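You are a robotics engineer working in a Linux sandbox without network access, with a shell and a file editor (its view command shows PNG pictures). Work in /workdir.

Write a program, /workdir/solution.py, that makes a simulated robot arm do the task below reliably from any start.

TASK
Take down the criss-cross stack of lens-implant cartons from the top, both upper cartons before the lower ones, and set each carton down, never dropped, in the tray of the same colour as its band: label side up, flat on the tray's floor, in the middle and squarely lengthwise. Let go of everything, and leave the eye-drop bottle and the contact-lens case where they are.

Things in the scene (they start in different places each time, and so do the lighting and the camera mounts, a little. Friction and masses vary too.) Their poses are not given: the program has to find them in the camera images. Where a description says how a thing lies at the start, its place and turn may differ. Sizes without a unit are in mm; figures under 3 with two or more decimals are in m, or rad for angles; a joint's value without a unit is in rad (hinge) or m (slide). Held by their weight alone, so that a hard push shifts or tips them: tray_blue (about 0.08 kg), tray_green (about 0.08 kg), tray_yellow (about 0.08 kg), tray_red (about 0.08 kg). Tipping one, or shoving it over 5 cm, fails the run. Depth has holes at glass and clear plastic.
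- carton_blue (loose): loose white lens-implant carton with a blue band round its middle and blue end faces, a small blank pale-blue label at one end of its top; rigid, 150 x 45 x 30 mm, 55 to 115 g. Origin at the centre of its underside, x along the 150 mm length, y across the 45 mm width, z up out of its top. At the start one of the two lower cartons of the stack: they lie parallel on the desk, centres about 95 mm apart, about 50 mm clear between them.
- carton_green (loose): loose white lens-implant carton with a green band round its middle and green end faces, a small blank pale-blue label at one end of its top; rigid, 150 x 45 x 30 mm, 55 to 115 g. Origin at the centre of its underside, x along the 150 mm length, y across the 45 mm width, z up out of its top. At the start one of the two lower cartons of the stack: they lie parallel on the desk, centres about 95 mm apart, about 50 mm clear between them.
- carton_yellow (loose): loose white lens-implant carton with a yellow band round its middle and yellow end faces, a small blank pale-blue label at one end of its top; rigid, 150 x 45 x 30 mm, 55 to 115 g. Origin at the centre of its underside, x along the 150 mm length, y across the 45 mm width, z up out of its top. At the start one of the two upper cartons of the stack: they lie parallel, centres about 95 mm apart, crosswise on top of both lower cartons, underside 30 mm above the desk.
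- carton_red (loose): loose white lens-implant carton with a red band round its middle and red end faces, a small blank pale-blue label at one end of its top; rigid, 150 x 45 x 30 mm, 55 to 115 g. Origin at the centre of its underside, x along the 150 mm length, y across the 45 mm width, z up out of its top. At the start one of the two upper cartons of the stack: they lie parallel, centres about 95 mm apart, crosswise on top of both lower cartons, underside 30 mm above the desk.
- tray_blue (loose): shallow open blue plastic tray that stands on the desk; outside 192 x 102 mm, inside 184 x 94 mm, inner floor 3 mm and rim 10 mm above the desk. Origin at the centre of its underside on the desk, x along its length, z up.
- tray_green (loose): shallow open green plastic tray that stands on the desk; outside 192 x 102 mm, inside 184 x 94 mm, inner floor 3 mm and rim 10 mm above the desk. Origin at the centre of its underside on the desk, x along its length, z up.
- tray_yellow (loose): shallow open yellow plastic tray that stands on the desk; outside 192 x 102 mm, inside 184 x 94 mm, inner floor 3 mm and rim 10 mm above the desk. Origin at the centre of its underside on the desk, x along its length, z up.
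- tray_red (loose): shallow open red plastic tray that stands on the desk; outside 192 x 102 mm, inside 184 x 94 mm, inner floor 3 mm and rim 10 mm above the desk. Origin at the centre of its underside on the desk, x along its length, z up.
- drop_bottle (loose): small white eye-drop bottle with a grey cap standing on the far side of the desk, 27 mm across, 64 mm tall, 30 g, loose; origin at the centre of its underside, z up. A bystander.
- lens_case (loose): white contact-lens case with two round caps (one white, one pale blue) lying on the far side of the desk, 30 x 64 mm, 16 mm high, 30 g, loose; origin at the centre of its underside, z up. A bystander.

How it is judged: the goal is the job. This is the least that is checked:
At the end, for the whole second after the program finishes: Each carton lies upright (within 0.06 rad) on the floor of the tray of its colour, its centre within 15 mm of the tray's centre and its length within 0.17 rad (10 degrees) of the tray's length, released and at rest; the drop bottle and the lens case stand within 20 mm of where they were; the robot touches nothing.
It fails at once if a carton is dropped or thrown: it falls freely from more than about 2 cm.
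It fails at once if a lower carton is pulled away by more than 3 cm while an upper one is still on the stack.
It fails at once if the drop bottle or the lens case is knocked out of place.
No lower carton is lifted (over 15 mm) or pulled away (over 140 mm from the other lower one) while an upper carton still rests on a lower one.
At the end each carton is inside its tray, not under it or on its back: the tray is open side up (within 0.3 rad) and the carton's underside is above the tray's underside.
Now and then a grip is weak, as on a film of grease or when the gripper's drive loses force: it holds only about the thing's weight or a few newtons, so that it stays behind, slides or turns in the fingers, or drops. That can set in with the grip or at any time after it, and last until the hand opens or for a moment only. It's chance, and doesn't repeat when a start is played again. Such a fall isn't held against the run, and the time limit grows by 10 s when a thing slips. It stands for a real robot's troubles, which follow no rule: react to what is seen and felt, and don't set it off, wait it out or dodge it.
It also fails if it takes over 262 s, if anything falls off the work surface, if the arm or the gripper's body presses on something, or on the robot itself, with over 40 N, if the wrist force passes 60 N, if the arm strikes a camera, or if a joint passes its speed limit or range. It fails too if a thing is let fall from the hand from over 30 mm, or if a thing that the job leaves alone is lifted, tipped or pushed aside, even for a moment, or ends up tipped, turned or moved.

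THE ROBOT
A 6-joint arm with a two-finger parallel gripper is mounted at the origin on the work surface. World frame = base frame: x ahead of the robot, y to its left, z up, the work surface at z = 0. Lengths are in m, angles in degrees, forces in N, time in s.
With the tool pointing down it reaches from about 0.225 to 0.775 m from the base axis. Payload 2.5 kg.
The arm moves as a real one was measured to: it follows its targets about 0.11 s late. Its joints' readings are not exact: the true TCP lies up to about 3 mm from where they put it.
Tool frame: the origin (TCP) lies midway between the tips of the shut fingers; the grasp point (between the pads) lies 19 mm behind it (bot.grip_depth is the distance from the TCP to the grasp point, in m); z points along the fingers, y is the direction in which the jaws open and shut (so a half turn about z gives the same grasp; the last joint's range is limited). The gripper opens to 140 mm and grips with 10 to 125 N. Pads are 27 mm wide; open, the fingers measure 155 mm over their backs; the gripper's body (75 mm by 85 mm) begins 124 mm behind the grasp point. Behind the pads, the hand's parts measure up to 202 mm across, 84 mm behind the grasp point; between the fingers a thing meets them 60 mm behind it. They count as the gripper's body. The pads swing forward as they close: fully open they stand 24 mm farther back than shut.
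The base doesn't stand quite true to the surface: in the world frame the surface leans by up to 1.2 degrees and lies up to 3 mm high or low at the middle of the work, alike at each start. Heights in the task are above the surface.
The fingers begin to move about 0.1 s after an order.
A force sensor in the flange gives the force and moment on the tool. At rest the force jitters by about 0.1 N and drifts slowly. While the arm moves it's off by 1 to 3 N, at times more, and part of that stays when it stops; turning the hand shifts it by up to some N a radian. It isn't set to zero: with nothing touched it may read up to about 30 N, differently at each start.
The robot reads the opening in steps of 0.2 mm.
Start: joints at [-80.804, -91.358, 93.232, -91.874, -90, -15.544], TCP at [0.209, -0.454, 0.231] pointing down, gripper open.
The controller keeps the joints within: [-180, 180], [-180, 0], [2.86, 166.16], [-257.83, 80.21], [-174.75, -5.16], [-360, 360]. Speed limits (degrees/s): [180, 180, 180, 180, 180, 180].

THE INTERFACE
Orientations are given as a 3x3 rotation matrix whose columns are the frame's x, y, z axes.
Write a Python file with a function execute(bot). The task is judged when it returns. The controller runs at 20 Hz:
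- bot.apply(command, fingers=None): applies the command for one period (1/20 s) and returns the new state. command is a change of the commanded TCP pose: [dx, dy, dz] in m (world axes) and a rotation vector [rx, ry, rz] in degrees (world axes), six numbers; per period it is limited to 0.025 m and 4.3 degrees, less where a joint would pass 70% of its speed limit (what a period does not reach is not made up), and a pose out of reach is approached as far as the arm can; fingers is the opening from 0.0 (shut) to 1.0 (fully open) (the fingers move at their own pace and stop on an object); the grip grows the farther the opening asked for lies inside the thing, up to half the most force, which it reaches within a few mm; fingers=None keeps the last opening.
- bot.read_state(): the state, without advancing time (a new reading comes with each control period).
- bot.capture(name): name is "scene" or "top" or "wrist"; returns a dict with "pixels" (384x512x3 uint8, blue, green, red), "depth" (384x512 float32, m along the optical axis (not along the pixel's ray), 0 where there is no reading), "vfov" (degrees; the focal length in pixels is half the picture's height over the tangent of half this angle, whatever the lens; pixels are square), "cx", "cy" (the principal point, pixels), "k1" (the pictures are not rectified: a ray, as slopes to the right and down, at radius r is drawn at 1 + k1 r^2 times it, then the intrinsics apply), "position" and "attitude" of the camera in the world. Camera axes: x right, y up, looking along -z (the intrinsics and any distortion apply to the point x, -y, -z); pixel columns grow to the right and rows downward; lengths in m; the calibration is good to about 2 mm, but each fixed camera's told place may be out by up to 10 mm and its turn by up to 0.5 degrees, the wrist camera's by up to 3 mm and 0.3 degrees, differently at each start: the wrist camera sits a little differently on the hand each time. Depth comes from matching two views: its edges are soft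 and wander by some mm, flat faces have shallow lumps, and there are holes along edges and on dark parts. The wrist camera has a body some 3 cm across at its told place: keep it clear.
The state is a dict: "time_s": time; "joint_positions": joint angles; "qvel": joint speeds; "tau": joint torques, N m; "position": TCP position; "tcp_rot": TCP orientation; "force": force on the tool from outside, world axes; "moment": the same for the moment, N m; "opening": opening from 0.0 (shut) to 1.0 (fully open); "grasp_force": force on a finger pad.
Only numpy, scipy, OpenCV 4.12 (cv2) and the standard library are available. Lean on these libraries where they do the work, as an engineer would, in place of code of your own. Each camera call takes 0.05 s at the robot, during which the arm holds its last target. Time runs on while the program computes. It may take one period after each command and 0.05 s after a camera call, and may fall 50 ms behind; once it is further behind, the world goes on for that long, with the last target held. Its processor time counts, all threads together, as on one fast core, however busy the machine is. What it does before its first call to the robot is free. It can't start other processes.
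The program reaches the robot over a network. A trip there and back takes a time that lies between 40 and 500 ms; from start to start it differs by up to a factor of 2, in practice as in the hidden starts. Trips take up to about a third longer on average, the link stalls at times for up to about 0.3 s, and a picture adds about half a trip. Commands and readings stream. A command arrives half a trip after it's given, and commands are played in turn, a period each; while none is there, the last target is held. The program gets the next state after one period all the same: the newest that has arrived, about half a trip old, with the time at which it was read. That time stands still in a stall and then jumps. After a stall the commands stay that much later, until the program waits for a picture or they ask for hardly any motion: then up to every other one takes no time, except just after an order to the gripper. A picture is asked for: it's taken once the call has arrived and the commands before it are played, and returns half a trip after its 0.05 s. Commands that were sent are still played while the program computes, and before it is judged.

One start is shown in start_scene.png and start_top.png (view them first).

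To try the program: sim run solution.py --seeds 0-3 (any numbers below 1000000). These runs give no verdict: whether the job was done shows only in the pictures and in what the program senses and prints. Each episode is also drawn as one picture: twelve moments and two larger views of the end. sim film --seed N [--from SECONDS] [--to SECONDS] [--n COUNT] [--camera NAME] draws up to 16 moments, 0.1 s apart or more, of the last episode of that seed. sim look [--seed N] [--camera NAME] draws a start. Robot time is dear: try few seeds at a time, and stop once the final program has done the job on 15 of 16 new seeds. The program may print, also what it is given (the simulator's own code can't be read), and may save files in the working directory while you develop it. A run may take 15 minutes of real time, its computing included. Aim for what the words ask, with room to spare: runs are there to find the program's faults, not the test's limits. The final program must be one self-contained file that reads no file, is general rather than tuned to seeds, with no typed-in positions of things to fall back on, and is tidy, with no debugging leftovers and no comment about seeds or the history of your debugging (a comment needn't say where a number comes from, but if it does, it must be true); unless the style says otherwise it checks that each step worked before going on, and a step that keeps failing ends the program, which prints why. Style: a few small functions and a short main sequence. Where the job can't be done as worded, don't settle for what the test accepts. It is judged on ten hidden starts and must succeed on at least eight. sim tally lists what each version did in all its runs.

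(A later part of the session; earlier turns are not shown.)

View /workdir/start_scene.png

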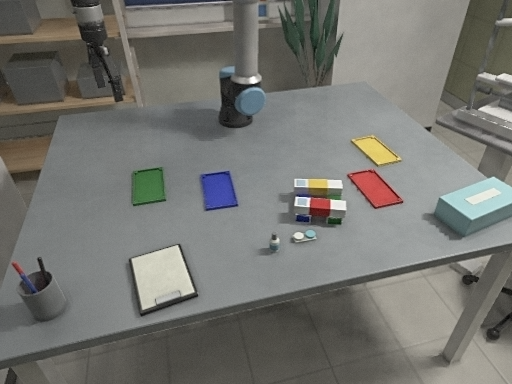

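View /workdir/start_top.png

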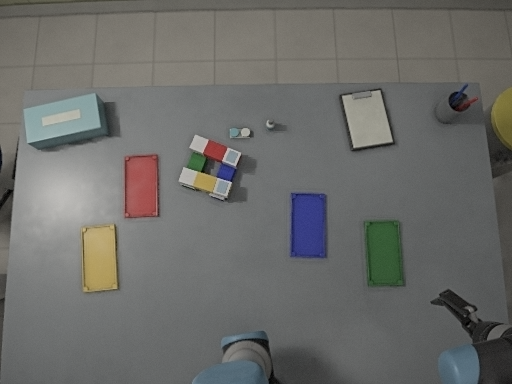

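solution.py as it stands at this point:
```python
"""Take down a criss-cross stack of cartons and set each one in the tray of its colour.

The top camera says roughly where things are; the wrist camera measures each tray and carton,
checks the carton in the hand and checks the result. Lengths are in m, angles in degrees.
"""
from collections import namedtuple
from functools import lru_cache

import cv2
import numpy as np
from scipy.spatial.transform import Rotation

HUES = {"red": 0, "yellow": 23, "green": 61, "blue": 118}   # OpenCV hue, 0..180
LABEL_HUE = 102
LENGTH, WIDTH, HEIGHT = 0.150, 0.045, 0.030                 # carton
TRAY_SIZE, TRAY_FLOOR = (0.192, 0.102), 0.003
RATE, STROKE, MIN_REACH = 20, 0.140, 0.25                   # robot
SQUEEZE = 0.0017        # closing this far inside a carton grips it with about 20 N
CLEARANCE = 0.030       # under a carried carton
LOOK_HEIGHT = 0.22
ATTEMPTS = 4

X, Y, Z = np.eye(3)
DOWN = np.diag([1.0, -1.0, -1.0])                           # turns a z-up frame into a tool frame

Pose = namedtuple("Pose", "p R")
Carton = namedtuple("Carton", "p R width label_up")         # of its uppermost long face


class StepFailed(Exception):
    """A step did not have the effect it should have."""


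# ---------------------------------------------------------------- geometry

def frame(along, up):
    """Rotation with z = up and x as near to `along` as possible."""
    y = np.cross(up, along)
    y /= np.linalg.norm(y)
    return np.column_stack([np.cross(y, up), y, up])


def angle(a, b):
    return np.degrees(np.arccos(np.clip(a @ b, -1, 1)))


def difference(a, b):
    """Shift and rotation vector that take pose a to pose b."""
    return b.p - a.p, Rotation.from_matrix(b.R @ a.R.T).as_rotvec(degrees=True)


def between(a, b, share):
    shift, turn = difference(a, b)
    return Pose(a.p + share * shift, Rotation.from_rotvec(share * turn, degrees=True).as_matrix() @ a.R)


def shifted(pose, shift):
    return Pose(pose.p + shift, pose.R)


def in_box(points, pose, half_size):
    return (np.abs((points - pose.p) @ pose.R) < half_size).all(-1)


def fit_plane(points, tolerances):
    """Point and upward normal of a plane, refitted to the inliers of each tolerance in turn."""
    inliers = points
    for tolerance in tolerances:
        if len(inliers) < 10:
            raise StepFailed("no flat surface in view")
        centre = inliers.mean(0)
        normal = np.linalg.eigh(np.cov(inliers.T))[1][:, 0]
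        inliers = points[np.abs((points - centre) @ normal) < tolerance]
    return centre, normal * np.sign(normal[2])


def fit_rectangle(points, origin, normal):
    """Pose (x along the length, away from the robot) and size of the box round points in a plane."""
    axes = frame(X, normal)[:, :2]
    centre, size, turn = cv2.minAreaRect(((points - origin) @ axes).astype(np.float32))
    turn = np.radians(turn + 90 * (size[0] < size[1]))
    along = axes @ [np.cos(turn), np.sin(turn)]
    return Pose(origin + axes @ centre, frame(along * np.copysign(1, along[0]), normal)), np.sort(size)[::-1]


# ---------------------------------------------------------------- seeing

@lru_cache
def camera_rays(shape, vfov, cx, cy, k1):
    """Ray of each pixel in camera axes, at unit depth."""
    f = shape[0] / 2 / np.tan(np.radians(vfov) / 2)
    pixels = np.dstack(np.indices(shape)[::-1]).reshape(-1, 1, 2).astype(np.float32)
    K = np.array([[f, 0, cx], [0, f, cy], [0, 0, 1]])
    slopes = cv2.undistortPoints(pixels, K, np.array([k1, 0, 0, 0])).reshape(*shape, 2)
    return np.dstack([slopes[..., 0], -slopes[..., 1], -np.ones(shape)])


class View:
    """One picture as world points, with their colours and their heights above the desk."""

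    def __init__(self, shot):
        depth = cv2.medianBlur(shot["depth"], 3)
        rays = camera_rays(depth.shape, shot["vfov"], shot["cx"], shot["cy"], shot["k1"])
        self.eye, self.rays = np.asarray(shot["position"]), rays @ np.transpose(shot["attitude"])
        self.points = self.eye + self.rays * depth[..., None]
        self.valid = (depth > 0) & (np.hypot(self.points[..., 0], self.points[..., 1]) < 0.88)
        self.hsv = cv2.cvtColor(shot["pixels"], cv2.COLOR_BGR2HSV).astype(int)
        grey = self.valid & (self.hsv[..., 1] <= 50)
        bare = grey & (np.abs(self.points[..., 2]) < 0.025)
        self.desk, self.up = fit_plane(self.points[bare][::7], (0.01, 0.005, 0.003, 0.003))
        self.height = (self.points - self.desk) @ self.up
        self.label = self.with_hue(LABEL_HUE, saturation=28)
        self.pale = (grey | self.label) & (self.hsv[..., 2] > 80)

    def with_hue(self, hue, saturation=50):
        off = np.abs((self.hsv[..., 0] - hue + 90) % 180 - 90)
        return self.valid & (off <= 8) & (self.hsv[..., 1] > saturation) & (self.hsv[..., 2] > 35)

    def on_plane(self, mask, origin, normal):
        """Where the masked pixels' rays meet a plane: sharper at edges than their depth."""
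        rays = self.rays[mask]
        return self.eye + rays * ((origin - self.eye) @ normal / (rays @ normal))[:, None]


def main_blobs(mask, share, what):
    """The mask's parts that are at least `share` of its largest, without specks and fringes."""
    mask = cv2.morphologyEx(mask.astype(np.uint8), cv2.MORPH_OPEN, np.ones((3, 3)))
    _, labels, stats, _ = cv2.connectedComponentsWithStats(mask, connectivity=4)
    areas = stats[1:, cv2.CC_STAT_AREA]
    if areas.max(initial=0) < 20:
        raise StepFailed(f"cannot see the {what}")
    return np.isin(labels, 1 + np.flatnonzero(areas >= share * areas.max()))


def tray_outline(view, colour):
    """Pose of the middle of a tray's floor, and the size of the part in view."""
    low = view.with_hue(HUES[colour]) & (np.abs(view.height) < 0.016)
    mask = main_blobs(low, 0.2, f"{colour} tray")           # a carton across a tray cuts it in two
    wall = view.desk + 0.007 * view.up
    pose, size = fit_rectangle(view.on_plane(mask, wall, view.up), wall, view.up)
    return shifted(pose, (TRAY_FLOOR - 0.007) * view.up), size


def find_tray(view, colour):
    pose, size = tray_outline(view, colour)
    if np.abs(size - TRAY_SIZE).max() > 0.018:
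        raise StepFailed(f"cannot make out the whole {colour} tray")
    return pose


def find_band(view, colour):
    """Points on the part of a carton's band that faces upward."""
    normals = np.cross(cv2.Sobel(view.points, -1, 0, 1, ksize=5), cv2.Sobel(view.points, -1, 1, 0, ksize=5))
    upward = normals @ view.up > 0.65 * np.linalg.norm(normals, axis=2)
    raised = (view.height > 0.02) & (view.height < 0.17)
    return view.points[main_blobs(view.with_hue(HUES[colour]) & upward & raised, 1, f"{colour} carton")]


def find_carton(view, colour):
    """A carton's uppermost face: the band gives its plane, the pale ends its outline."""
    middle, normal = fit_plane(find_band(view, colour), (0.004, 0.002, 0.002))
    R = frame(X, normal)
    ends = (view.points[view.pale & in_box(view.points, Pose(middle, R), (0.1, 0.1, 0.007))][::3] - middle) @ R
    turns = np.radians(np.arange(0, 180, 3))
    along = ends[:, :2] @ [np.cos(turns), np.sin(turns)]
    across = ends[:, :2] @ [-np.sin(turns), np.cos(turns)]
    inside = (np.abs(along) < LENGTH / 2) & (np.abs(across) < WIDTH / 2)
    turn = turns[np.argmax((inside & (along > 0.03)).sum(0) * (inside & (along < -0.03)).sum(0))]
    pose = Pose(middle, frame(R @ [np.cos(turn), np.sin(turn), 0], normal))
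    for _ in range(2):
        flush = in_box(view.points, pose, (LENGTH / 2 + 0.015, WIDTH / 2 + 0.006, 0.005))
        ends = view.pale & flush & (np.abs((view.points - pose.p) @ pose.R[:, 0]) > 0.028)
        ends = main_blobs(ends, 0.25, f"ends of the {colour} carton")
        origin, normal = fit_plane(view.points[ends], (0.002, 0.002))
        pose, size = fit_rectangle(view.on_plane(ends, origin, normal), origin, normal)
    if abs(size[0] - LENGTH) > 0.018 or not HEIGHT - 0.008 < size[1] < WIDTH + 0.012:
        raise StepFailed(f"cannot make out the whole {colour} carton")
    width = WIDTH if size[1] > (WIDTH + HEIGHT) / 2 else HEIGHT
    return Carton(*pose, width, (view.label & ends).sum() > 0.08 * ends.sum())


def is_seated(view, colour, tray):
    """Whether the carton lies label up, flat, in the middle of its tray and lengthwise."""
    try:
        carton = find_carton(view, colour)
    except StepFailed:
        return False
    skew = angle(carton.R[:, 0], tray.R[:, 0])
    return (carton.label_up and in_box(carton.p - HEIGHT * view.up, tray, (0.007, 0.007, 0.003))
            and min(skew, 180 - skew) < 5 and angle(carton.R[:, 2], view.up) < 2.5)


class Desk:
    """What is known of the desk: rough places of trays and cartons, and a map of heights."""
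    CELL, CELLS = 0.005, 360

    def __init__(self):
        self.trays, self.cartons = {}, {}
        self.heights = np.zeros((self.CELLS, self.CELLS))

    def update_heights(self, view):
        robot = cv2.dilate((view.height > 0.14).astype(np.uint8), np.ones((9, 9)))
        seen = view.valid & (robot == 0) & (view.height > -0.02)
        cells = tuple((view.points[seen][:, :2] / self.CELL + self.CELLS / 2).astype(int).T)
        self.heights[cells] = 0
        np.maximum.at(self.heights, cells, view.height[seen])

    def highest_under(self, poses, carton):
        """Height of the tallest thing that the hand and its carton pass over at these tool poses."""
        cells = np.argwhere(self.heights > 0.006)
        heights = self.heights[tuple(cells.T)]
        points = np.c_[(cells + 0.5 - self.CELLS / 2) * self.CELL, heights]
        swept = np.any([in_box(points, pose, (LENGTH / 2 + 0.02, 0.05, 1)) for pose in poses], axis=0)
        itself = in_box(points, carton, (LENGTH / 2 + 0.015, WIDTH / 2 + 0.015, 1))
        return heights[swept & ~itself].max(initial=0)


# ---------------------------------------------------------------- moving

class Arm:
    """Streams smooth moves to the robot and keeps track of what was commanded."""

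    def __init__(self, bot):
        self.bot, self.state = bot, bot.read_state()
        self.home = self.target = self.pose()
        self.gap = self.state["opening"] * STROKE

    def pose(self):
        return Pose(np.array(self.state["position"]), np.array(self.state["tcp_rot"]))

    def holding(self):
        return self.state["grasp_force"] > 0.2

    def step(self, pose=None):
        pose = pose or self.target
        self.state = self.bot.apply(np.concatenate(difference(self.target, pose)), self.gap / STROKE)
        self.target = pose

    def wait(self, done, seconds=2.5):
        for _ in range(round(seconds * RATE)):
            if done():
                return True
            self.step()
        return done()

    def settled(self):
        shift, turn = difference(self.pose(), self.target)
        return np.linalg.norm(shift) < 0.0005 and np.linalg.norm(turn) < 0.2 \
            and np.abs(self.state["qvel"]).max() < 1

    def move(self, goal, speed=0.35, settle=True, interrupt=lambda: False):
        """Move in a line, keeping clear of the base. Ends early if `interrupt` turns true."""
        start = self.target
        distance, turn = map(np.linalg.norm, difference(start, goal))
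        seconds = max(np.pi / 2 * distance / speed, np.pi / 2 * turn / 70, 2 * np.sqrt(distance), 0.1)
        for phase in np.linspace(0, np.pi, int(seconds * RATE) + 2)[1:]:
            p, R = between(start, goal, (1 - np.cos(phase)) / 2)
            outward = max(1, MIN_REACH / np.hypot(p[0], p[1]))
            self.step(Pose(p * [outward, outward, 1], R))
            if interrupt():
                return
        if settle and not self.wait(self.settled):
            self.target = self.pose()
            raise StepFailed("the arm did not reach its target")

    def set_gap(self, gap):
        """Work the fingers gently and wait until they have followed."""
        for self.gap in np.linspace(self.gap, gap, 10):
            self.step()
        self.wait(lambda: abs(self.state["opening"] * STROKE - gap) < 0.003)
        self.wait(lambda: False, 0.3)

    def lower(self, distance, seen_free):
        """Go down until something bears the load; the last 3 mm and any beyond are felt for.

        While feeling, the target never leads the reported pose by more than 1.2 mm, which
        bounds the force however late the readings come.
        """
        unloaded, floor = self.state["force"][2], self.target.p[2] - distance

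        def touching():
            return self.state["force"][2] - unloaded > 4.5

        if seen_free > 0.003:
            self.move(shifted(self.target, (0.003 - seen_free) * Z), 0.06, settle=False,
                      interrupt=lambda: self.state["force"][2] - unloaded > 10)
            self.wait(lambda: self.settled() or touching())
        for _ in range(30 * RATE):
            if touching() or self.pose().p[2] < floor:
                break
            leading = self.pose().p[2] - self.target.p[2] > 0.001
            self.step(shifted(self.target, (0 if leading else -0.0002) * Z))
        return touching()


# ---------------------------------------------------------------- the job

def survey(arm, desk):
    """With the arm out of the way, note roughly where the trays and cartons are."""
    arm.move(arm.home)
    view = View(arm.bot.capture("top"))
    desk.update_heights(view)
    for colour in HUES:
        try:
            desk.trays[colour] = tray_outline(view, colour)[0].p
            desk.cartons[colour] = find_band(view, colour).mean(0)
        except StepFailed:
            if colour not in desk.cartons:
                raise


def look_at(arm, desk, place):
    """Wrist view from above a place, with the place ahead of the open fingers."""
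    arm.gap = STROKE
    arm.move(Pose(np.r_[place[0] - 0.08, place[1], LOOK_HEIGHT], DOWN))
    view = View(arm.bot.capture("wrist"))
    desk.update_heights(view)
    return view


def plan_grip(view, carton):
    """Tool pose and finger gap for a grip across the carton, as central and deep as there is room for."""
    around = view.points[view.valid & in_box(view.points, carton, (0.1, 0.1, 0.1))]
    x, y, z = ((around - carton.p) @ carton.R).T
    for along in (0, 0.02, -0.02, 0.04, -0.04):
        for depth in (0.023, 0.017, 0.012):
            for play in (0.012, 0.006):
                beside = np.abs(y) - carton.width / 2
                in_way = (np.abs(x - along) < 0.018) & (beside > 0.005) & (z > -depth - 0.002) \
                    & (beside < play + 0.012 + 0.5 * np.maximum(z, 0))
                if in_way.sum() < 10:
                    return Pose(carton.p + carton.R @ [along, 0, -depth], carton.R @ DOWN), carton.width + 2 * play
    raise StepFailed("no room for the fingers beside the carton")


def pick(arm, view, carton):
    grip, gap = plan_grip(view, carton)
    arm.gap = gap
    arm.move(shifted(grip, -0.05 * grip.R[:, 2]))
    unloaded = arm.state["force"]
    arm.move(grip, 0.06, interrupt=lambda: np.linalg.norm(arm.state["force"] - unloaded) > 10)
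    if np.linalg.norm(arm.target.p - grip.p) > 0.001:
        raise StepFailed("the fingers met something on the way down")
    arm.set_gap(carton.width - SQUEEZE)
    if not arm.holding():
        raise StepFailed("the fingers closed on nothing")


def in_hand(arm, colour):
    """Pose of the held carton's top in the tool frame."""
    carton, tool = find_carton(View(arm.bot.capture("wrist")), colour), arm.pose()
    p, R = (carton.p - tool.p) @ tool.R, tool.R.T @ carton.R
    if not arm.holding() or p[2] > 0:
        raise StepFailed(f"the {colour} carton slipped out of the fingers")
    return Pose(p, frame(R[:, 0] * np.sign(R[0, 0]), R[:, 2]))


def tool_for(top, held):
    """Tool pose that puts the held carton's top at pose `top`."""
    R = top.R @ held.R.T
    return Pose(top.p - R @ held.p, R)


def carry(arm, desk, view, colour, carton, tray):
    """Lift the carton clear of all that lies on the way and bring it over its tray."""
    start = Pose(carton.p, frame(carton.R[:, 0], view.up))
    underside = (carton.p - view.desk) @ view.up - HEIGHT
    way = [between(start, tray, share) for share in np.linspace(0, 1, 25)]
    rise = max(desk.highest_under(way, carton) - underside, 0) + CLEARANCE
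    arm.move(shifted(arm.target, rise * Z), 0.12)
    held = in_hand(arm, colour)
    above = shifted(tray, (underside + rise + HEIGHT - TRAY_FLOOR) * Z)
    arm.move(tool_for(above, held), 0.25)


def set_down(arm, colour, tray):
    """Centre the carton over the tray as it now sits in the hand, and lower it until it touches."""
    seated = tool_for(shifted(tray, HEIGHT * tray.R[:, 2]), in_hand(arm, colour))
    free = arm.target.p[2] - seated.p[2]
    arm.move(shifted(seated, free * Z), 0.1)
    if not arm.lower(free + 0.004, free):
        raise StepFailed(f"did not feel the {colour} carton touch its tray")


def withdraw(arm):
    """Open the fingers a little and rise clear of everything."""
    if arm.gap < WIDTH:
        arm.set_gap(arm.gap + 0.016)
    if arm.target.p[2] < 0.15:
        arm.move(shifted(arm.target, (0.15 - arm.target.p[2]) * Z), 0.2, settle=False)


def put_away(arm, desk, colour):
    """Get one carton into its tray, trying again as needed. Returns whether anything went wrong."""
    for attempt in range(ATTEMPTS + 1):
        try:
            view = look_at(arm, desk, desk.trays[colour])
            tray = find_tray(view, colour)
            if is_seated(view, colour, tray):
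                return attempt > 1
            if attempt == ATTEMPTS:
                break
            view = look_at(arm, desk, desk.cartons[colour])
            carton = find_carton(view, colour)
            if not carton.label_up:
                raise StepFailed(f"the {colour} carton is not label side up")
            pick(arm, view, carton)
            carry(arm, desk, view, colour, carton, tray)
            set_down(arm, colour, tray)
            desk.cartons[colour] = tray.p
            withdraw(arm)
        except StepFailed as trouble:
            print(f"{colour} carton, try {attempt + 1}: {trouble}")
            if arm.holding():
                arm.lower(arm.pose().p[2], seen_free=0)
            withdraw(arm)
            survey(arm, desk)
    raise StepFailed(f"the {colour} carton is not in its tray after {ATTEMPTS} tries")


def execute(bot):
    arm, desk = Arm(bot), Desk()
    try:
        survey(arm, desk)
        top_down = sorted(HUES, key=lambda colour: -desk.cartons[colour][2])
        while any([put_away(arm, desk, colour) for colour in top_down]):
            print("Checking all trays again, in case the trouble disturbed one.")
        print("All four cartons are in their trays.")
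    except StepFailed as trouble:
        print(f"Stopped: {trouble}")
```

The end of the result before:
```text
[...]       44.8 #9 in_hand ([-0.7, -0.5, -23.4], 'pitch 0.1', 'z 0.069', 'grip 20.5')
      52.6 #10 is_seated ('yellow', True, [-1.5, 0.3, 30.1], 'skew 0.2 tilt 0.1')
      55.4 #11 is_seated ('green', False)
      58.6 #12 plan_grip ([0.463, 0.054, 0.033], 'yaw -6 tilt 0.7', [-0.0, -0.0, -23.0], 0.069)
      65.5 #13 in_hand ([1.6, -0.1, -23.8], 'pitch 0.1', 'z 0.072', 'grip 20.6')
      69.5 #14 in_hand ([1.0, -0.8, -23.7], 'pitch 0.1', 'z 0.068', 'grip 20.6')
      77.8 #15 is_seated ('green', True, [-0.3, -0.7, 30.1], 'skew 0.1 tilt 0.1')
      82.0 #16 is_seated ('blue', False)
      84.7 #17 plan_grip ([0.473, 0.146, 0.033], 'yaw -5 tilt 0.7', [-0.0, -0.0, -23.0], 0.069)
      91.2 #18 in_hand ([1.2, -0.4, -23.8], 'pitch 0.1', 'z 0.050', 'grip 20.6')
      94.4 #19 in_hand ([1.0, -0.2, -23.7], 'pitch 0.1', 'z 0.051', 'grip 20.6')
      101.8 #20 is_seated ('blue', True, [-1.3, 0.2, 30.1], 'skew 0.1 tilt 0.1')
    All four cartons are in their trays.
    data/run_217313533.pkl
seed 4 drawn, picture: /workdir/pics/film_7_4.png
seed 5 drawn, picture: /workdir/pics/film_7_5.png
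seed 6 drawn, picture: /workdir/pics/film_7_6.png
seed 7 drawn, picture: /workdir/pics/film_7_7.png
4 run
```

```bash
cd /workdir; cat > lg.py <<'E'
import pickle,sys,numpy as np
np.set_printoptions(precision=4,suppress=True,linewidth=160)
S,L=pickle.load(open(sys.argv[1],'rb'));a,b,k=map(float,sys.argv[2:5])
for s,c,f in [l for l in L if a<=l[0]['time_s']<=b][::int(k)]:
    print('%.2f'%s['time_s'],s['position'],s['force'].round(1),'gap %.1f ask %.1f F %.2f'%(s['opening']*140,f*140,s['grasp_force']))
E
python3 lg.py data/run_217382090.pkl 67 72 3; echo; python3 lg.py data/run_217382090.pkl 118 136 5; echo; python3 lg.py data/run_217368649.pkl 12 17 3; sim film --seed 5 --from 124 --to 137 --n 8 --camera wrist
```

View /workdir/pics/film_7_5.png

```text
67.03 [ 0.4866 -0.0705  0.0124] [ -0.7 -14.3  -2. ] gap 69.1 ask 43.3 F 0.00
67.19 [ 0.4866 -0.0705  0.0124] [ -0.6 -14.1  -2. ] gap 66.2 ask 43.3 F 0.00
67.31 [ 0.4866 -0.0705  0.0124] [ -0.8 -14.2  -2. ] gap 58.8 ask 43.3 F 0.00
67.45 [ 0.4866 -0.0705  0.0124] [ -0.6 -13.9  -2.4] gap 51.0 ask 43.3 F 0.00
67.59 [ 0.4868 -0.0705  0.0126] [ -1.6 -13.6   1. ] gap 44.0 ask 43.3 F 19.94
67.81 [ 0.4868 -0.0705  0.0126] [ -1.5 -13.8   1.4] gap 44.0 ask 43.3 F 20.32
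67.97 [ 0.4868 -0.0705  0.0126] [ -1.  -13.5   1.4] gap 44.0 ask 43.3 F 20.32
68.10 [ 0.4868 -0.0705  0.0126] [ -1.4 -13.7   1. ] gap 44.0 ask 43.3 F 20.32
68.25 [ 0.4868 -0.0705  0.0126] [ -1.5 -13.7   1.3] gap 44.0 ask 43.3 F 20.32
68.33 [ 0.4868 -0.0705  0.0126] [ -1.2 -13.7   1.1] gap 44.0 ask 43.3 F 20.32
68.50 [ 0.4865 -0.0704  0.0129] [ -1.4 -13.9  -3.6] gap 44.0 ask 43.3 F 20.22
68.65 [ 0.4864 -0.0704  0.0191] [ -0.7 -14.6  -3.4] gap 44.0 ask 43.3 F 20.20
68.83 [ 0.4868 -0.0705  0.0296] [ -0.3 -13.5  -3.3] gap 44.5 ask 43.3 F 10.99
68.91 [ 0.4863 -0.0704  0.0339] [ -0.8 -14.1  -3. ] gap 44.5 ask 43.3 F 10.36
69.12 [ 0.4867 -0.0705  0.0575] [ -0.6 -14.4  -1.8] gap 43.3 ask 43.3 F 0.00
69.32 [ 0.4868 -0.0706  0.0733] [ -0.4 -14.   -1.3] gap 43.3 ask 43.3 F 0.00
69.45 [ 0.4868 -0.0705  0.0768] [ -0.2 -14.4  -2.9] gap 43.3 ask 43.3 F 0.00
70.38 [ 0.4866 -0.0705  0.0772] [  0.1 -14.5  -3. ] gap 43.3 ask 45.1 F 0.00
70.48 [ 0.4866 -0.0705  0.0772] [ -0.2 -14.5  -3. ] gap 43.3 ask 50.4 F 0.00
70.58 [ 0.4866 -0.0705  0.0772] [ -0.2 -14.8  -3.3] gap 43.3 ask 55.7 F 0.00
70.85 [ 0.4866 -0.0705  0.0772] [ -0.2 -14.3  -2.9] gap 44.2 ask 59.3 F 0.00
70.99 [ 0.4866 -0.0705  0.0772] [ -0.4 -14.5  -3.1] gap 48.6 ask 59.3 F 0.00
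71.14 [ 0.4866 -0.0705  0.0772] [ -0.4 -14.4  -3.2] gap 53.8 ask 59.3 F 0.00
71.28 [ 0.4866 -0.0705  0.0772] [ -0.1 -14.6  -3.2] gap 59.1 ask 59.3 F 0.00
71.42 [ 0.4866 -0.0705  0.0772] [ -0.  -14.4  -3.3] gap 59.3 ask 59.3 F 0.00
71.58 [ 0.4866 -0.0705  0.0772] [ -0.2 -14.6  -3.2] gap 59.3 ask 59.3 F 0.00
71.73 [ 0.4866 -0.0705  0.0772] [ -0.3 -14.6  -3.2] gap 59.3 ask 59.3 F 0.00
71.88 [ 0.4866 -0.0705  0.0772] [ -0.4 -14.6  -3.3] gap 59.3 ask 59.3 F 0.00
71.97 [ 0.4866 -0.0705  0.0772] [ -0.4 -14.5  -3. ] gap 59.3 ask 59.3 F 0.00

118.00 [0.5044 0.0208 0.0119] [  0.1 -13.7  -2.1] gap 69.1 ask 57.6 F 0.00
118.21 [0.5045 0.0208 0.0118] [  0.2 -13.7  -1.7] gap 69.1 ask 43.3 F 0.00
118.47 [0.5045 0.0208 0.0118] [ -0.3 -13.6  -2.5] gap 63.4 ask 43.3 F 0.00
118.72 [0.5044 0.0208 0.0118] [ -0.1 -13.7  -2.3] gap 52.1 ask 43.3 F 0.00
118.97 [0.5046 0.0208 0.012 ] [ -0.5 -13.8   0.9] gap 44.0 ask 43.3 F 20.27
119.26 [0.5046 0.0208 0.012 ] [ -0.4 -14.1   0. ] gap 44.0 ask 43.3 F 20.27
119.53 [0.5046 0.0208 0.012 ] [ -0.7 -14.2   0.2] gap 44.0 ask 43.3 F 20.27
119.77 [0.5042 0.0208 0.0153] [ -0.2 -14.7  -3.4] gap 44.0 ask 43.3 F 20.02
120.02 [0.5044 0.0208 0.0368] [ -0.5 -14.2  -3.6] gap 44.0 ask 43.3 F 20.02
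120.27 [0.5045 0.0208 0.0638] [ -0.4 -14.6  -3.3] gap 44.2 ask 43.3 F 18.48
120.52 [0.5045 0.0208 0.0759] [ -0.7 -13.5  -3.1] gap 44.2 ask 43.3 F 18.48
121.56 [0.5044 0.0208 0.0764] [ -0.8 -13.7  -3.6] gap 44.2 ask 43.3 F 18.49
121.79 [0.5044 0.0208 0.0764] [ -0.7 -13.4  -3.6] gap 44.2 ask 43.3 F 18.49
122.06 [0.5046 0.0152 0.0765] [ -1.1 -13.4  -3. ] gap 44.2 ask 43.3 F 18.49
122.29 [ 0.5053 -0.0062  0.0766] [ -0.7 -13.7  -3. ] gap 44.2 ask 43.3 F 18.49
122.53 [ 0.5066 -0.0412  0.077 ] [ -0.6 -13.1  -2.2] gap 44.2 ask 43.3 F 18.49
122.80 [ 0.5085 -0.098   0.0775] [ -1.2 -13.4  -2.4] gap 44.2 ask 43.3 F 18.49
123.03 [ 0.5104 -0.154   0.078 ] [ -1.  -14.7  -3.6] gap 44.2 ask 43.3 F 18.49
123.28 [ 0.5124 -0.2159  0.0786] [ -0.4 -13.4  -4.2] gap 44.2 ask 43.3 F 18.49
123.53 [ 0.5143 -0.2736  0.0791] [ -1.2 -14.1  -3.6] gap 44.2 ask 43.3 F 18.49
123.81 [ 0.5156 -0.3177  0.0795] [ -0.9 -13.6  -3.4] gap 44.2 ask 43.3 F 18.49
124.06 [ 0.5167 -0.3503  0.0798] [ -0.8 -14.8  -2.7] gap 44.2 ask 43.3 F 18.49
124.30 [ 0.5171 -0.3667  0.0799] [ -0.3 -14.3  -2.6] gap 44.2 ask 43.3 F 18.49
125.33 [ 0.5172 -0.3688  0.08  ] [ -1.2 -13.6  -2.9] gap 44.2 ask 43.3 F 18.49
125.56 [ 0.5172 -0.3688  0.08  ] [ -1.2 -13.9  -2.8] gap 44.2 ask 43.3 F 18.49
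125.78 [ 0.5175 -0.3686  0.08  ] [ -1.1 -14.   -2.8] gap 44.2 ask 43.3 F 18.49
125.98 [ 0.5177 -0.3685  0.08  ] [ -0.8 -13.8  -2.7] gap 44.2 ask 43.3 F 18.49
126.32 [ 0.5177 -0.3685  0.0799] [ -0.4 -14.1  -3. ] gap 44.2 ask 43.3 F 18.49
126.54 [ 0.5178 -0.3685  0.0774] [ -0.  -14.5  -3.4] gap 44.2 ask 43.3 F 18.49
126.83 [ 0.5177 -0.3684  0.0667] [ -0.5 -13.9  -3. ] gap 44.2 ask 43.3 F 18.49
127.08 [ 0.5178 -0.3685  0.0531] [ -0.7 -14.5  -2.8] gap 44.2 ask 43.3 F 18.49
127.36 [ 0.5177 -0.3685  0.037 ] [ -1.1 -13.6  -2.7] gap 44.2 ask 43.3 F 18.49
127.55 [ 0.5177 -0.3684  0.0284] [ -1.  -14.2  -2.6] gap 44.2 ask 43.3 F 18.49
127.85 [ 0.5177 -0.3684  0.0219] [ -0.8 -13.7  -3.2] gap 44.2 ask 43.3 F 18.49
128.11 [ 0.5177 -0.3685  0.0216] [ -0.7 -14.   -2.8] gap 44.2 ask 43.3 F 18.49
128.34 [ 0.5177 -0.3685  0.0216] [ -0.9 -13.9  -2.5] gap 44.2 ask 43.3 F 18.49
128.48 [ 0.5177 -0.3685  0.0213] [ -0.6 -14.1  -2.9] gap 44.2 ask 43.3 F 18.49
128.82 [ 0.5177 -0.3685  0.0205] [ -0.3 -14.   -2.8] gap 44.2 ask 43.3 F 18.49
129.07 [ 0.5177 -0.3685  0.0204] [ -0.1 -14.   -2.8] gap 44.2 ask 43.3 F 18.49
129.35 [ 0.5177 -0.3685  0.0195] [ -0.9 -14.   -2.9] gap 44.2 ask 43.3 F 18.49
129.61 [ 0.5177 -0.3685  0.0193] [ -0.8 -14.4  -2.6] gap 44.2 ask 43.3 F 18.49
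129.78 [ 0.5177 -0.3685  0.019 ] [ -1.1 -14.2  -3.2] gap 44.2 ask 43.3 F 18.49
130.10 [ 0.5177 -0.3685  0.0182] [ -1.  -14.   -1.9] gap 44.2 ask 43.3 F 18.58
130.33 [ 0.5178 -0.3685  0.0181] [ -1.2 -13.4  -0.6] gap 44.2 ask 43.3 F 18.46
130.57 [ 0.5179 -0.3686  0.0177] [ -1.2 -13.5  -0.4] gap 44.2 ask 43.3 F 18.49
130.82 [ 0.5179 -0.3685  0.0173] [ -0.4 -13.7  -0.7] gap 44.2 ask 43.3 F 18.48
131.07 [ 0.5179 -0.3685  0.0171] [ -0.7 -13.6  -0.5] gap 44.2 ask 43.3 F 18.49
131.34 [ 0.5179 -0.3685  0.0165] [ -0.8 -13.1  -0.4] gap 44.2 ask 43.3 F 18.49
131.48 [ 0.5179 -0.3686  0.0163] [ -0.6 -13.9  -0.3] gap 44.2 ask 43.3 F 18.49
131.81 [ 0.5179 -0.3686  0.0161] [ -0.6 -14.1  -0.2] gap 44.2 ask 43.3 F 18.49
132.03 [ 0.5179 -0.3686  0.0157] [ -0.1 -14.2  -0.6] gap 44.2 ask 43.3 F 18.49
132.32 [ 0.5179 -0.3686  0.0152] [ -0.  -14.2  -0.9] gap 44.2 ask 43.3 F 18.49
132.61 [ 0.5179 -0.3686  0.0148] [  0.2 -13.7  -0.9] gap 44.2 ask 43.3 F 18.48
132.82 [ 0.5179 -0.3686  0.0147] [  0.1 -13.6  -1. ] gap 44.2 ask 43.3 F 18.48
133.07 [ 0.5179 -0.3686  0.0142] [ -0.2 -13.9  -0.4] gap 44.2 ask 43.3 F 18.49
133.33 [ 0.5179 -0.3686  0.0137] [ -0.1 -13.8  -0.4] gap 44.2 ask 43.3 F 18.49
133.60 [ 0.5179 -0.3686  0.0135] [ -0.6 -13.5  -0.4] gap 44.2 ask 43.3 F 18.49
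133.64 [ 0.5179 -0.3686  0.0134] [ -0.6 -13.5  -0. ] gap 44.2 ask 43.3 F 18.49
134.04 [ 0.5179 -0.3686  0.0127] [ -0.9 -14.   -0. ] gap 44.3 ask 43.3 F 18.49
134.32 [ 0.5179 -0.3686  0.0125] [ -0.8 -13.8   0.4] gap 44.3 ask 43.3 F 18.48
134.57 [ 0.5179 -0.3686  0.012 ] [ -0.7 -14.1  -0.1] gap 44.3 ask 43.3 F 18.49
134.86 [ 0.5179 -0.3686  0.0117] [ -0.6 -14.1   0.4] gap 44.3 ask 43.3 F 18.49
135.10 [ 0.5179 -0.3686  0.0113] [ -0.4 -14.3  -0.1] gap 44.3 ask 43.3 F 18.49
135.36 [ 0.5179 -0.3686  0.0108] [ -1.  -13.5  -0.2] gap 44.3 ask 43.3 F 18.49
135.59 [ 0.5179 -0.3686  0.0107] [ -0.7 -13.8  -0. ] gap 44.3 ask 43.3 F 18.50
135.85 [ 0.5179 -0.3686  0.0101] [ -0.5 -14.2   0.1] gap 44.3 ask 43.3 F 18.49

12.02 [0.5634 0.0383 0.0428] [-10.   12.4   1.8] gap 69.1 ask 43.3 F 0.00
12.22 [0.5634 0.0383 0.0428] [-9.8 12.3  1.9] gap 63.4 ask 43.3 F 0.00
12.41 [0.5633 0.0383 0.0428] [-9.8 12.2  1.9] gap 53.9 ask 43.3 F 0.00
12.53 [0.5634 0.0383 0.0428] [-9.8 12.   2.1] gap 46.5 ask 43.3 F 0.00
12.70 [0.5635 0.0383 0.043 ] [-10.2  12.3   4. ] gap 44.0 ask 43.3 F 19.97
12.82 [0.5635 0.0383 0.043 ] [-10.1  12.4   4.2] gap 44.0 ask 43.3 F 19.97
13.00 [0.5635 0.0383 0.043 ] [-10.3  12.3   4.3] gap 44.0 ask 43.3 F 19.98
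13.14 [0.5635 0.0383 0.043 ] [-10.2  12.3   4. ] gap 44.0 ask 43.3 F 19.98
13.31 [0.5635 0.0383 0.043 ] [-9.9 12.1  3.7] gap 44.0 ask 43.3 F 19.97
13.43 [0.5633 0.0383 0.0433] [-9.7 12.1  0.3] gap 44.7 ask 43.3 F 6.12
13.58 [0.5632 0.0384 0.0497] [-10.2  12.2   0.6] gap 44.7 ask 43.3 F 4.99
13.72 [0.5633 0.0384 0.0621] [-9.  12.4  0.4] gap 44.5 ask 43.3 F 2.78
13.91 [0.5634 0.0383 0.0821] [-10.   12.    1.2] gap 43.3 ask 43.3 F 0.00
14.06 [0.5635 0.0383 0.096 ] [-9.8 12.6  1.6] gap 43.3 ask 43.3 F 0.00
14.18 [0.5635 0.0383 0.1026] [-9.9 12.6  1.7] gap 43.3 ask 43.3 F 0.00
15.09 [0.5634 0.0383 0.1042] [-9.7 12.6  1.5] gap 43.3 ask 43.3 F 0.00
15.28 [0.5634 0.0383 0.1042] [-10.   12.9   1.3] gap 43.3 ask 48.6 F 0.00
15.43 [0.5634 0.0383 0.1042] [-10.1  13.1   1.3] gap 43.3 ask 54.0 F 0.00
15.56 [0.5634 0.0383 0.1042] [-10.   12.6   1.4] gap 43.3 ask 59.3 F 0.00
15.72 [0.5634 0.0383 0.1042] [-9.7 12.8  1.1] gap 48.6 ask 59.3 F 0.00
15.78 [0.5634 0.0383 0.1042] [-9.7 13.   1.6] gap 50.3 ask 59.3 F 0.00
16.02 [0.5634 0.0383 0.1042] [-9.7 12.9  1.2] gap 59.1 ask 59.3 F 0.00
16.18 [0.5634 0.0383 0.1042] [-9.8 12.9  1.4] gap 59.3 ask 59.3 F 0.00
16.29 [0.5634 0.0383 0.1042] [-9.7 12.9  1.2] gap 59.3 ask 59.3 F 0.00
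16.47 [0.5634 0.0383 0.1042] [-9.5 12.7  0.9] gap 59.3 ask 59.3 F 0.00
16.60 [0.5634 0.0383 0.1042] [-9.6 12.8  1.1] gap 59.3 ask 59.3 F 0.00
16.75 [0.5633 0.0383 0.1043] [-9.6 12.5  0.8] gap 59.3 ask 59.3 F 0.00
16.93 [0.5631 0.0384 0.114 ] [-9.8 12.1  1.1] gap 59.3 ask 59.3 F 0.00
picture: /workdir/pics/part_0_5.png
```

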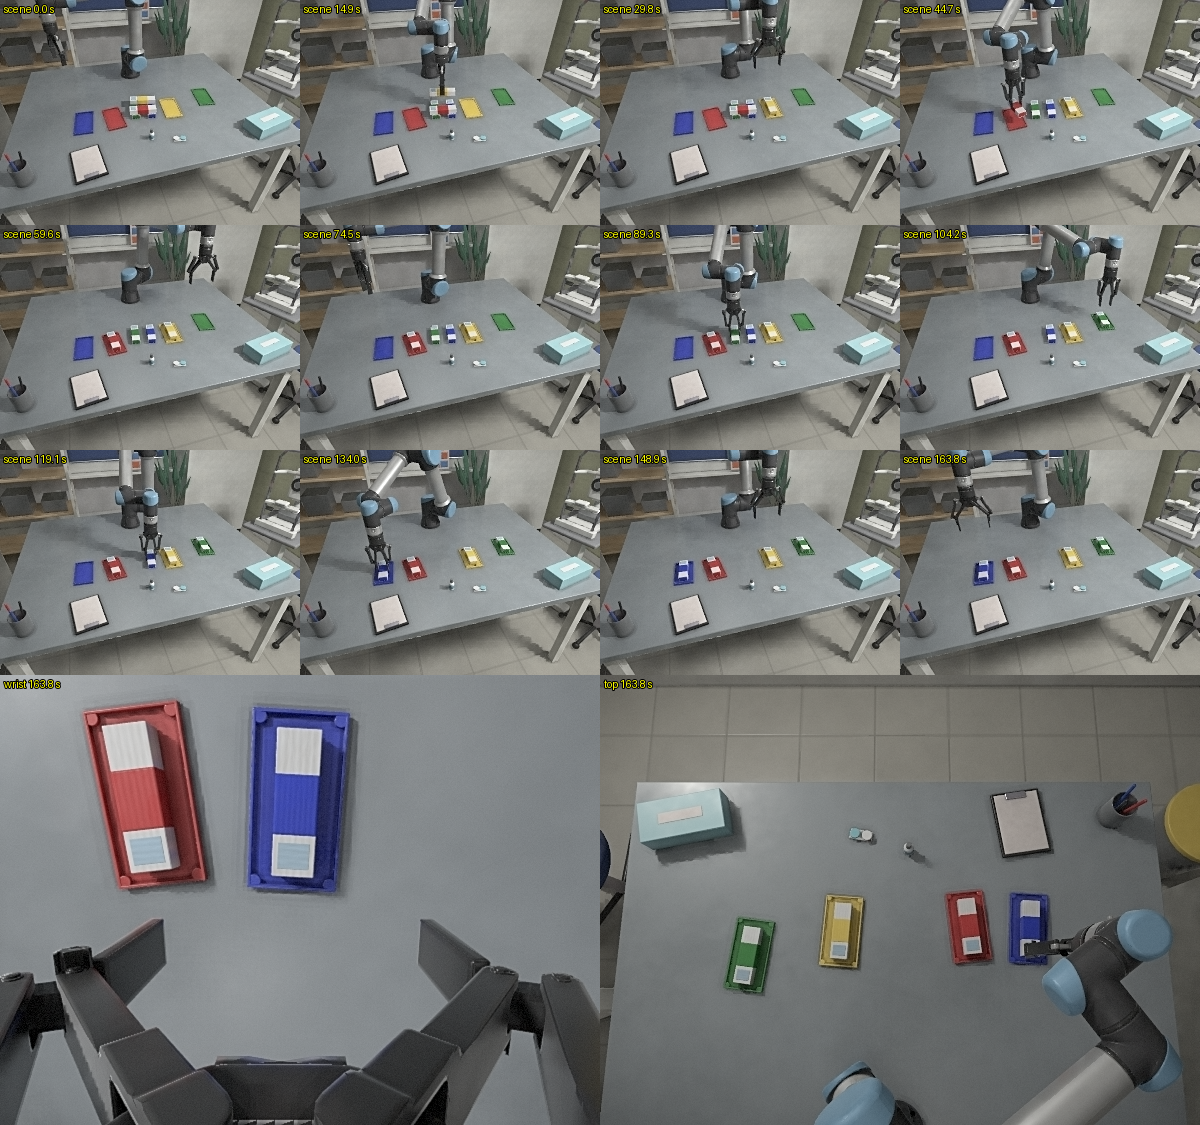

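```bash
cd /workdir; cat > ed.py <<'E'
s=open('solution.py').read()
def rep(a,b):
    global s
    assert s.count(a)==1,a
    s=s.replace(a,b)
def cut(a,b,new):
    global s
    i=s.index(a);j=s.index(b,i);s=s[:i]+new+s[j:]
rep("SQUEEZE = 0.0017        # closing this far inside a carton grips it with about 20 N","SQUEEZE = 0.0014        # closing this far inside a carton grips it with about 17 N")
rep(''', settle=True, interrupt=lambda: False):
        """Move in a line, keeping clear of the base. Ends early if `interrupt` turns true."""''',''', settle=True):
        """Move in a line, keeping clear of the base."""''')
rep('''            if interrupt():
                return
''','')
cut("    def lower(self","        for _ in range(30",'''    def lower(self, distance, seen_free=0.0):
        """Go down at most `distance`, feeling for a support beyond `seen_free`. True if one is felt.

        While feeling, the target never leads the reported pose by more than 1.2 mm, which
        bounds the force however late the readings come.
        """
        unloaded, floor = self.state["force"][2], self.target.p[2] - distance

        def touching():
            return self.state["force"][2] - unloaded > 4.5

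        self.move(shifted(self.target, -max(seen_free, 0) * Z), 0.06, settle=False)
        self.wait(lambda: self.settled() or touching())
''')
rep("(0.023, 0.017, 0.012)","(0.022, 0.017, 0.012)")
rep("0.5 * np.maximum(z, 0)","0.7 * np.maximum(z, 0)")
cut("def pick(","def in_hand",'''def pick(arm, view, carton):
    grip, arm.gap = plan_grip(view, carton)
    arm.move(shifted(grip, -0.05 * grip.R[:, 2]))
    arm.move(grip, 0.08)
    arm.set_gap(carton.width - SQUEEZE)
    if not arm.holding():
        raise StepFailed("the fingers closed on nothing")


''')
cut("def carry(","def withdraw",'''def carry(arm, desk, view, colour, carton, tray):
    """Lift the carton clear of all that lies on the way and bring it over its tray."""
    start, grip = Pose(carton.p, frame(carton.R[:, 0], view.up)), arm.target
    underside = (carton.p - view.desk) @ view.up - HEIGHT
    way = [between(start, tray, share) for share in np.linspace(0, 1, 25)]
    rise = max(desk.highest_under(way, carton) - underside, 0) + CLEARANCE
    arm.move(shifted(grip, rise * Z), 0.12)
    held = in_hand(arm, colour)
    slide, turn = difference(grip, tool_for(carton, held))
    if abs(slide[2]) > 0.005 or np.linalg.norm(turn) > 6:
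        set_down(arm, colour, carton, held)
        raise StepFailed(f"the {colour} carton shifted in the fingers and was put back")
    arm.move(tool_for(shifted(tray, (underside + rise + HEIGHT - TRAY_FLOOR) * Z), held), 0.25)


def set_down(arm, colour, top, held):
    """Lower the held carton until it rests with its top at pose `top`."""
    resting = tool_for(top, held)
    free = max(arm.target.p[2] - resting.p[2], 0)
    arm.move(shifted(resting, free * Z), 0.1)
    if not arm.lower(free + 0.004, seen_free=free - 0.003):
        # A weak grip passes on no force: then the carton must be seen to have stopped.
        if abs(find_carton(View(arm.bot.capture("wrist")), colour).p[2] - top.p[2]) > 0.003:
            raise StepFailed(f"the {colour} carton did not come to rest where it should")


''')
rep("set_down(arm, colour, tray)\n","set_down(arm, colour, shifted(tray, HEIGHT * tray.R[:, 2]), in_hand(arm, colour))\n")
rep('''            print(f"{colour} carton, try {attempt + 1}: {trouble}")''','''            print(f"Try {attempt + 1} failed: {trouble}")''')
rep("arm.lower(arm.pose().p[2], seen_free=0)","arm.lower(arm.pose().p[2] - 0.01)")
rep('''        set_down(arm, colour, carton, held)
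''','''        set_down(arm, colour, carton, held)
        withdraw(arm)
''')
open('solution.py','w').write(s)
E
python3 ed.py
cat > inj.py <<'E'

# ---- development-only fault injection: loosen the grip part-way through the first carry of a carton
_rng=np.random.default_rng(int(_tm.time()*1000)%2**31);_seen=set();_inj={}
_carry=carry
def carry(arm,desk,view,colour,carton,tray):
    if colour not in _seen and len(_seen)<3 and carton.label_up:
        _seen.add(colour);_inj.update(p=carton.p[:2],d=np.linalg.norm((tray.p-carton.p)[:2])*_rng.uniform(.1,.85),g=_rng.choice([.04498,.0453]),on=False)
        print('  INJECT',colour,round(_inj['d'],3),_inj['g'])
    _carry(arm,desk,view,colour,carton,tray)
_ap=_Rec.apply
def _ap2(s,c,f=None):
    if _inj:
        if np.linalg.norm(s.b.read_state()['position'][:2]-_inj['p'])>_inj['d']-0.05 and np.abs(c[:2]).max()>0.001:_inj['on']=True
        if f>0.33:_inj.clear()
        elif _inj['on']: f=_inj['g']/0.14
    return _ap(s,c,f)
_Rec.apply=_ap2
E
cat solution.py hook.py inj.py > devi.py; sim run devi.py --seeds 8-10
```

```text
seed 8: ran (172.04 s, 3.18 s of it while the program computed)
  peaks (forces smoothed over 0.04 s; joint_speed as a share of its limit): {'wrist_N': 13.14, 'joint_speed': 0.36}
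  printed:
      5.6 #1 is_seated ('red', False)
      8.6 #2 plan_grip ([0.558, -0.095, 0.065], 'yaw 61 tilt 0.6', [0.0, -0.0, -22.0], 0.069)
      INJECT red 0.319 0.04498
    Try 1 failed: the red carton slipped out of the fingers
      26.1 #5 is_seated ('red', False)
      29.0 #6 plan_grip ([0.557, -0.094, 0.065], 'yaw 61 tilt 0.6', [0.0, -0.0, -22.0], 0.069)
      35.7 #7 in_hand ([-0.3, -0.7, -22.1], 'pitch -0.0', 'z 0.105', 'grip 16.5')
      39.3 #8 in_hand ([-0.6, -0.7, -22.0], 'pitch -0.0', 'z 0.102', 'grip 16.5')
      48.2 #9 is_seated ('red', True, [-0.0, -0.4, 30.0], 'skew 0.2 tilt 0.2')
      52.8 #10 is_seated ('yellow', False)
      56.3 #11 plan_grip ([0.474, -0.047, 0.065], 'yaw 61 tilt 0.6', [-0.0, -0.0, -22.0], 0.069)
      INJECT yellow 0.186 0.0453
      62.8 #12 in_hand ([-0.3, -0.4, -22.0], 'pitch 0.0', 'z 0.074', 'grip 16.5')
    Try 1 failed: the yellow carton slipped out of the fingers
      74.2 #15 is_seated ('yellow', False)
      76.3 #16 plan_grip ([0.427, -0.338, 0.044], 'yaw 16 tilt 7.6', [-0.0, 0.0, -17.0], 0.069)
      82.3 #17 in_hand ([0.8, -0.6, -17.2], 'pitch 0.2', 'z 0.062', 'grip 15.4')
      84.5 #18 in_hand ([0.9, -0.4, -17.2], 'pitch 0.2', 'z 0.062', 'grip 15.4')
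      92.0 #19 is_seated ('yellow', True, [-0.6, 0.5, 30.0], 'skew 0.2 tilt 0.4')
      94.3 #20 is_seated ('blue', False)
      96.5 #21 plan_grip ([0.492, -0.111, 0.035], 'yaw -28 tilt 0.8', [-0.0, -0.0, -22.0], 0.069)
      INJECT blue 0.084 0.0453
      102.7 #22 in_hand ([1.8, -0.9, -22.2], 'pitch 0.2', 'z 0.055', 'grip 16.5')
    Try 1 failed: cannot make out the whole blue carton
      112.7 #25 is_seated ('blue', False, [15.4, 30.4, 34.4], 'skew 6.1 tilt 9.5')
      114.5 #26 plan_grip ([0.439, -0.283, 0.044], 'yaw -1 tilt 8.7', [0.0, 0.0, -22.0], 0.069)
      120.7 #27 in_hand ([-0.6, -0.8, -22.4], 'pitch 0.1', 'z 0.055', 'grip 16.5')
      122.3 #28 in_hand ([-0.5, -0.4, -22.2], 'pitch 0.0', 'z 0.055', 'grip 16.5')
      130.0 #29 is_seated ('blue', True, [-0.2, -0.6, 30.0], 'skew 0.2 tilt 0.5')
      134.8 #30 is_seated ('green', False)
      138.0 #31 plan_grip ([0.538, -0.029, 0.035], 'yaw -29 tilt 0.7', [0.0, 0.0, -22.0], 0.069)
      144.6 #32 in_hand ([0.5, -0.6, -22.2], 'pitch 0.1', 'z 0.077', 'grip 16.5')
      148.8 #33 in_hand ([0.8, -0.7, -22.1], 'pitch 0.1', 'z 0.074', 'grip 16.5')
      156.8 #34 is_seated ('green', True, [-0.6, -1.4, 30.0], 'skew 0.2 tilt 0.2')
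    Checking all trays again, in case the trouble disturbed one.
      158.8 #35 is_seated ('red', True, [-0.5, -0.6, 30.0], 'skew 0.2 tilt 0.3')
      163.5 #36 is_seated ('yellow', True, [-0.6, 0.3, 30.0], 'skew 0.2 tilt 0.1')
      165.8 #37 is_seated ('blue', True, [0.0, -0.2, 30.0], 'skew 0.6 tilt 0.2')
      170.3 #38 is_seated ('green', True, [-0.9, -1.1, 30.0], 'skew 0.1 tilt 0.2')
    All four cartons are in their trays.
    data/run_217696243.pkl
seed 9: ran (130.27 s, 2.62 s of it while the program computed)
  peaks (forces smoothed over 0.04 s; joint_speed as a share of its limit): {'wrist_N': 11.48, 'joint_speed': 0.48}
  printed:
      3.5 #1 is_seated ('red', False)
      5.8 #2 plan_grip ([0.46, 0.018, 0.066], 'yaw -78 tilt 0.6', [0.0, 0.0, -22.0], 0.069)
      INJECT red 0.029 0.04498
      12.7 #3 in_hand ([-1.4, 1.7, -21.4], 'pitch -0.1', 'z 0.075', 'grip 16.3')
      15.9 #4 in_hand ([-1.9, 1.7, -21.5], 'pitch -0.1', 'z 0.077', 'grip 2.5')
      24.8 #5 is_seated ('red', True, [-1.2, 1.0, 29.9], 'skew 0.7 tilt 0.1')
      27.1 #6 is_seated ('yellow', False)
      30.3 #7 plan_grip ([0.551, 0.034, 0.065], 'yaw -83 tilt 0.6', [-0.0, -0.0, -22.0], 0.069)
      INJECT yellow 0.123 0.0453
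      37.5 #8 in_hand ([-0.8, 1.8, -21.7], 'pitch -0.1', 'z 0.078', 'grip 16.2')
    Try 1 failed: cannot make out the whole yellow carton
      48.7 #11 is_seated ('yellow', False)
      50.9 #12 plan_grip ([0.553, -0.178, 0.057], 'yaw -54 tilt 21.7', [-20.0, 0.0, -12.0], 0.069)
      57.6 #13 in_hand ([19.6, 1.4, -11.3], 'pitch 0.3', 'z 0.095', 'grip 13.7')
      60.6 #14 in_hand ([19.8, 1.8, -11.2], 'pitch 0.3', 'z 0.093', 'grip 13.7')
      69.5 #15 is_seated ('yellow', True, [-0.3, -0.3, 30.0], 'skew 0.4 tilt 0.2')
      73.3 #16 is_seated ('blue', False)
      75.6 #17 plan_grip ([0.511, -0.023, 0.036], 'yaw 9 tilt 0.5', [-0.0, 0.0, -22.0], 0.069)
      INJECT blue 0.078 0.04498
      82.2 #18 in_hand ([-0.2, 1.7, -21.4], 'pitch 0.0', 'z 0.075', 'grip 16.2')
      84.8 #19 in_hand ([0.0, 1.7, -21.5], 'pitch 0.0', 'z 0.074', 'grip 1.1')
      93.4 #20 is_seated ('blue', True, [-0.7, -0.3, 30.0], 'skew 0.2 tilt 0.1')
      95.5 #21 is_seated ('green', False)
      98.2 #22 plan_grip ([0.498, 0.074, 0.035], 'yaw 11 tilt 0.6', [0.0, -0.0, -22.0], 0.069)
      104.6 #23 in_hand ([0.6, 1.8, -21.4], 'pitch 0.1', 'z 0.078', 'grip 16.2')
      107.7 #24 in_hand ([0.4, 1.6, -21.3], 'pitch 0.1', 'z 0.076', 'grip 16.2')
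      116.3 #25 is_seated ('green', True, [-0.1, -0.3, 30.0], 'skew 0.5 tilt 0.1')
    Checking all trays again, in case the trouble disturbed one.
      120.0 #26 is_seated ('red', True, [-1.7, 0.5, 29.9], 'skew 0.9 tilt 0.2')
      122.6 #27 is_seated ('yellow', True, [-0.2, 0.4, 30.0], 'skew 0.2 tilt 0.2')
      126.5 #28 is_seated ('blue', True, [-0.2, -0.3, 30.0], 'skew 1.0 tilt 0.1')
      128.6 #29 is_seated ('green', True, [-0.1, -0.5, 30.0], 'skew 0.7 tilt 0.1')
    All four cartons are in their trays.
    data/run_217652084.pkl
seed 10: ran (163.42 s, 2.67 s of it while the program computed)
  peaks (forces smoothed over 0.04 s; joint_speed as a share of its limit): {'wrist_N': 17.58, 'joint_speed': 0.4}
  printed:
      6.3 #1 is_seated ('yellow', False)
      9.5 #2 plan_grip ([0.537, -0.011, 0.062], 'yaw -77 tilt 0.4', [-0.0, -0.0, -22.0], 0.069)
      INJECT yellow 0.138 0.04498
      18.2 #3 in_hand ([2.0, -1.7, -22.1], 'pitch -0.1', 'z 0.102', 'grip 17.0')
      22.0 #4 in_hand ([1.9, -1.8, -22.2], 'pitch -0.1', 'z 0.100', 'grip 0.6')
      38.0 #6 is_seated ('yellow', True, [-1.1, 0.9, 30.0], 'skew 0.8 tilt 0.2')
      43.1 #7 is_seated ('red', False)
      46.9 #8 plan_grip ([0.629, 0.004, 0.062], 'yaw -77 tilt 0.3', [0.0, -0.0, -22.0], 0.069)
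      INJECT red 0.383 0.0453
      55.1 #9 in_hand ([1.0, -1.7, -22.2], 'pitch -0.1', 'z 0.071', 'grip 17.0')
    Try 1 failed: the red carton slipped out of the fingers
      69.0 #12 is_seated ('red', True, [6.9, -0.8, 30.0], 'skew 4.6 tilt 0.1')
      71.6 #13 is_seated ('green', False)
      74.9 #14 plan_grip ([0.595, -0.049, 0.032], 'yaw 12 tilt 0.5', [-0.0, 0.0, -22.0], 0.069)
      INJECT green 0.242 0.0453
      82.0 #15 in_hand ([-0.9, -1.6, -22.3], 'pitch 0.2', 'z 0.051', 'grip 17.1')
      85.5 #16 in_hand ([-0.5, -1.6, -22.2], 'pitch 0.2', 'z 0.052', 'grip 17.1')
      95.6 #17 is_seated ('green', True, [-0.7, 1.5, 30.1], 'skew 0.1 tilt 0.3')
      100.1 #18 is_seated ('blue', False)
      103.3 #19 plan_grip ([0.573, 0.046, 0.032], 'yaw 12 tilt 0.0', [-0.0, 0.0, -22.0], 0.069)
    Try 1 failed: the blue carton slipped out of the fingers
      122.7 #22 is_seated ('blue', False)
      126.0 #23 plan_grip ([0.573, 0.05, 0.032], 'yaw 12 tilt 0.5', [-0.0, 0.0, -22.0], 0.069)
      133.6 #24 in_hand ([-1.0, -1.9, -22.2], 'pitch 0.2', 'z 0.050', 'grip 17.0')
      137.3 #25 in_hand ([-0.9, -1.8, -22.1], 'pitch 0.2', 'z 0.049', 'grip 17.1')
      146.5 #26 is_seated ('blue', True, [-0.4, 0.3, 30.1], 'skew 0.1 tilt 0.1')
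    Checking all trays again, in case the trouble disturbed one.
      149.6 #27 is_seated ('yellow', True, [-1.2, 0.3, 30.0], 'skew 0.2 tilt 0.1')
      154.8 #28 is_seated ('red', True, [6.7, -0.7, 30.1], 'skew 4.5 tilt 0.1')
      157.3 #29 is_seated ('green', True, [-0.9, 1.7, 30.0], 'skew 0.7 tilt 0.4')
      161.7 #30 is_seated ('blue', True, [-0.3, 0.1, 30.0], 'skew 0.5 tilt 0.1')
    All four cartons are in their trays.
    data/run_217679580.pkl
seed 8 drawn, picture: /workdir/pics/film_10_8.png
seed 9 drawn, picture: /workdir/pics/film_10_9.png
seed 10 drawn, picture: /workdir/pics/film_10_10.png
3 run
```

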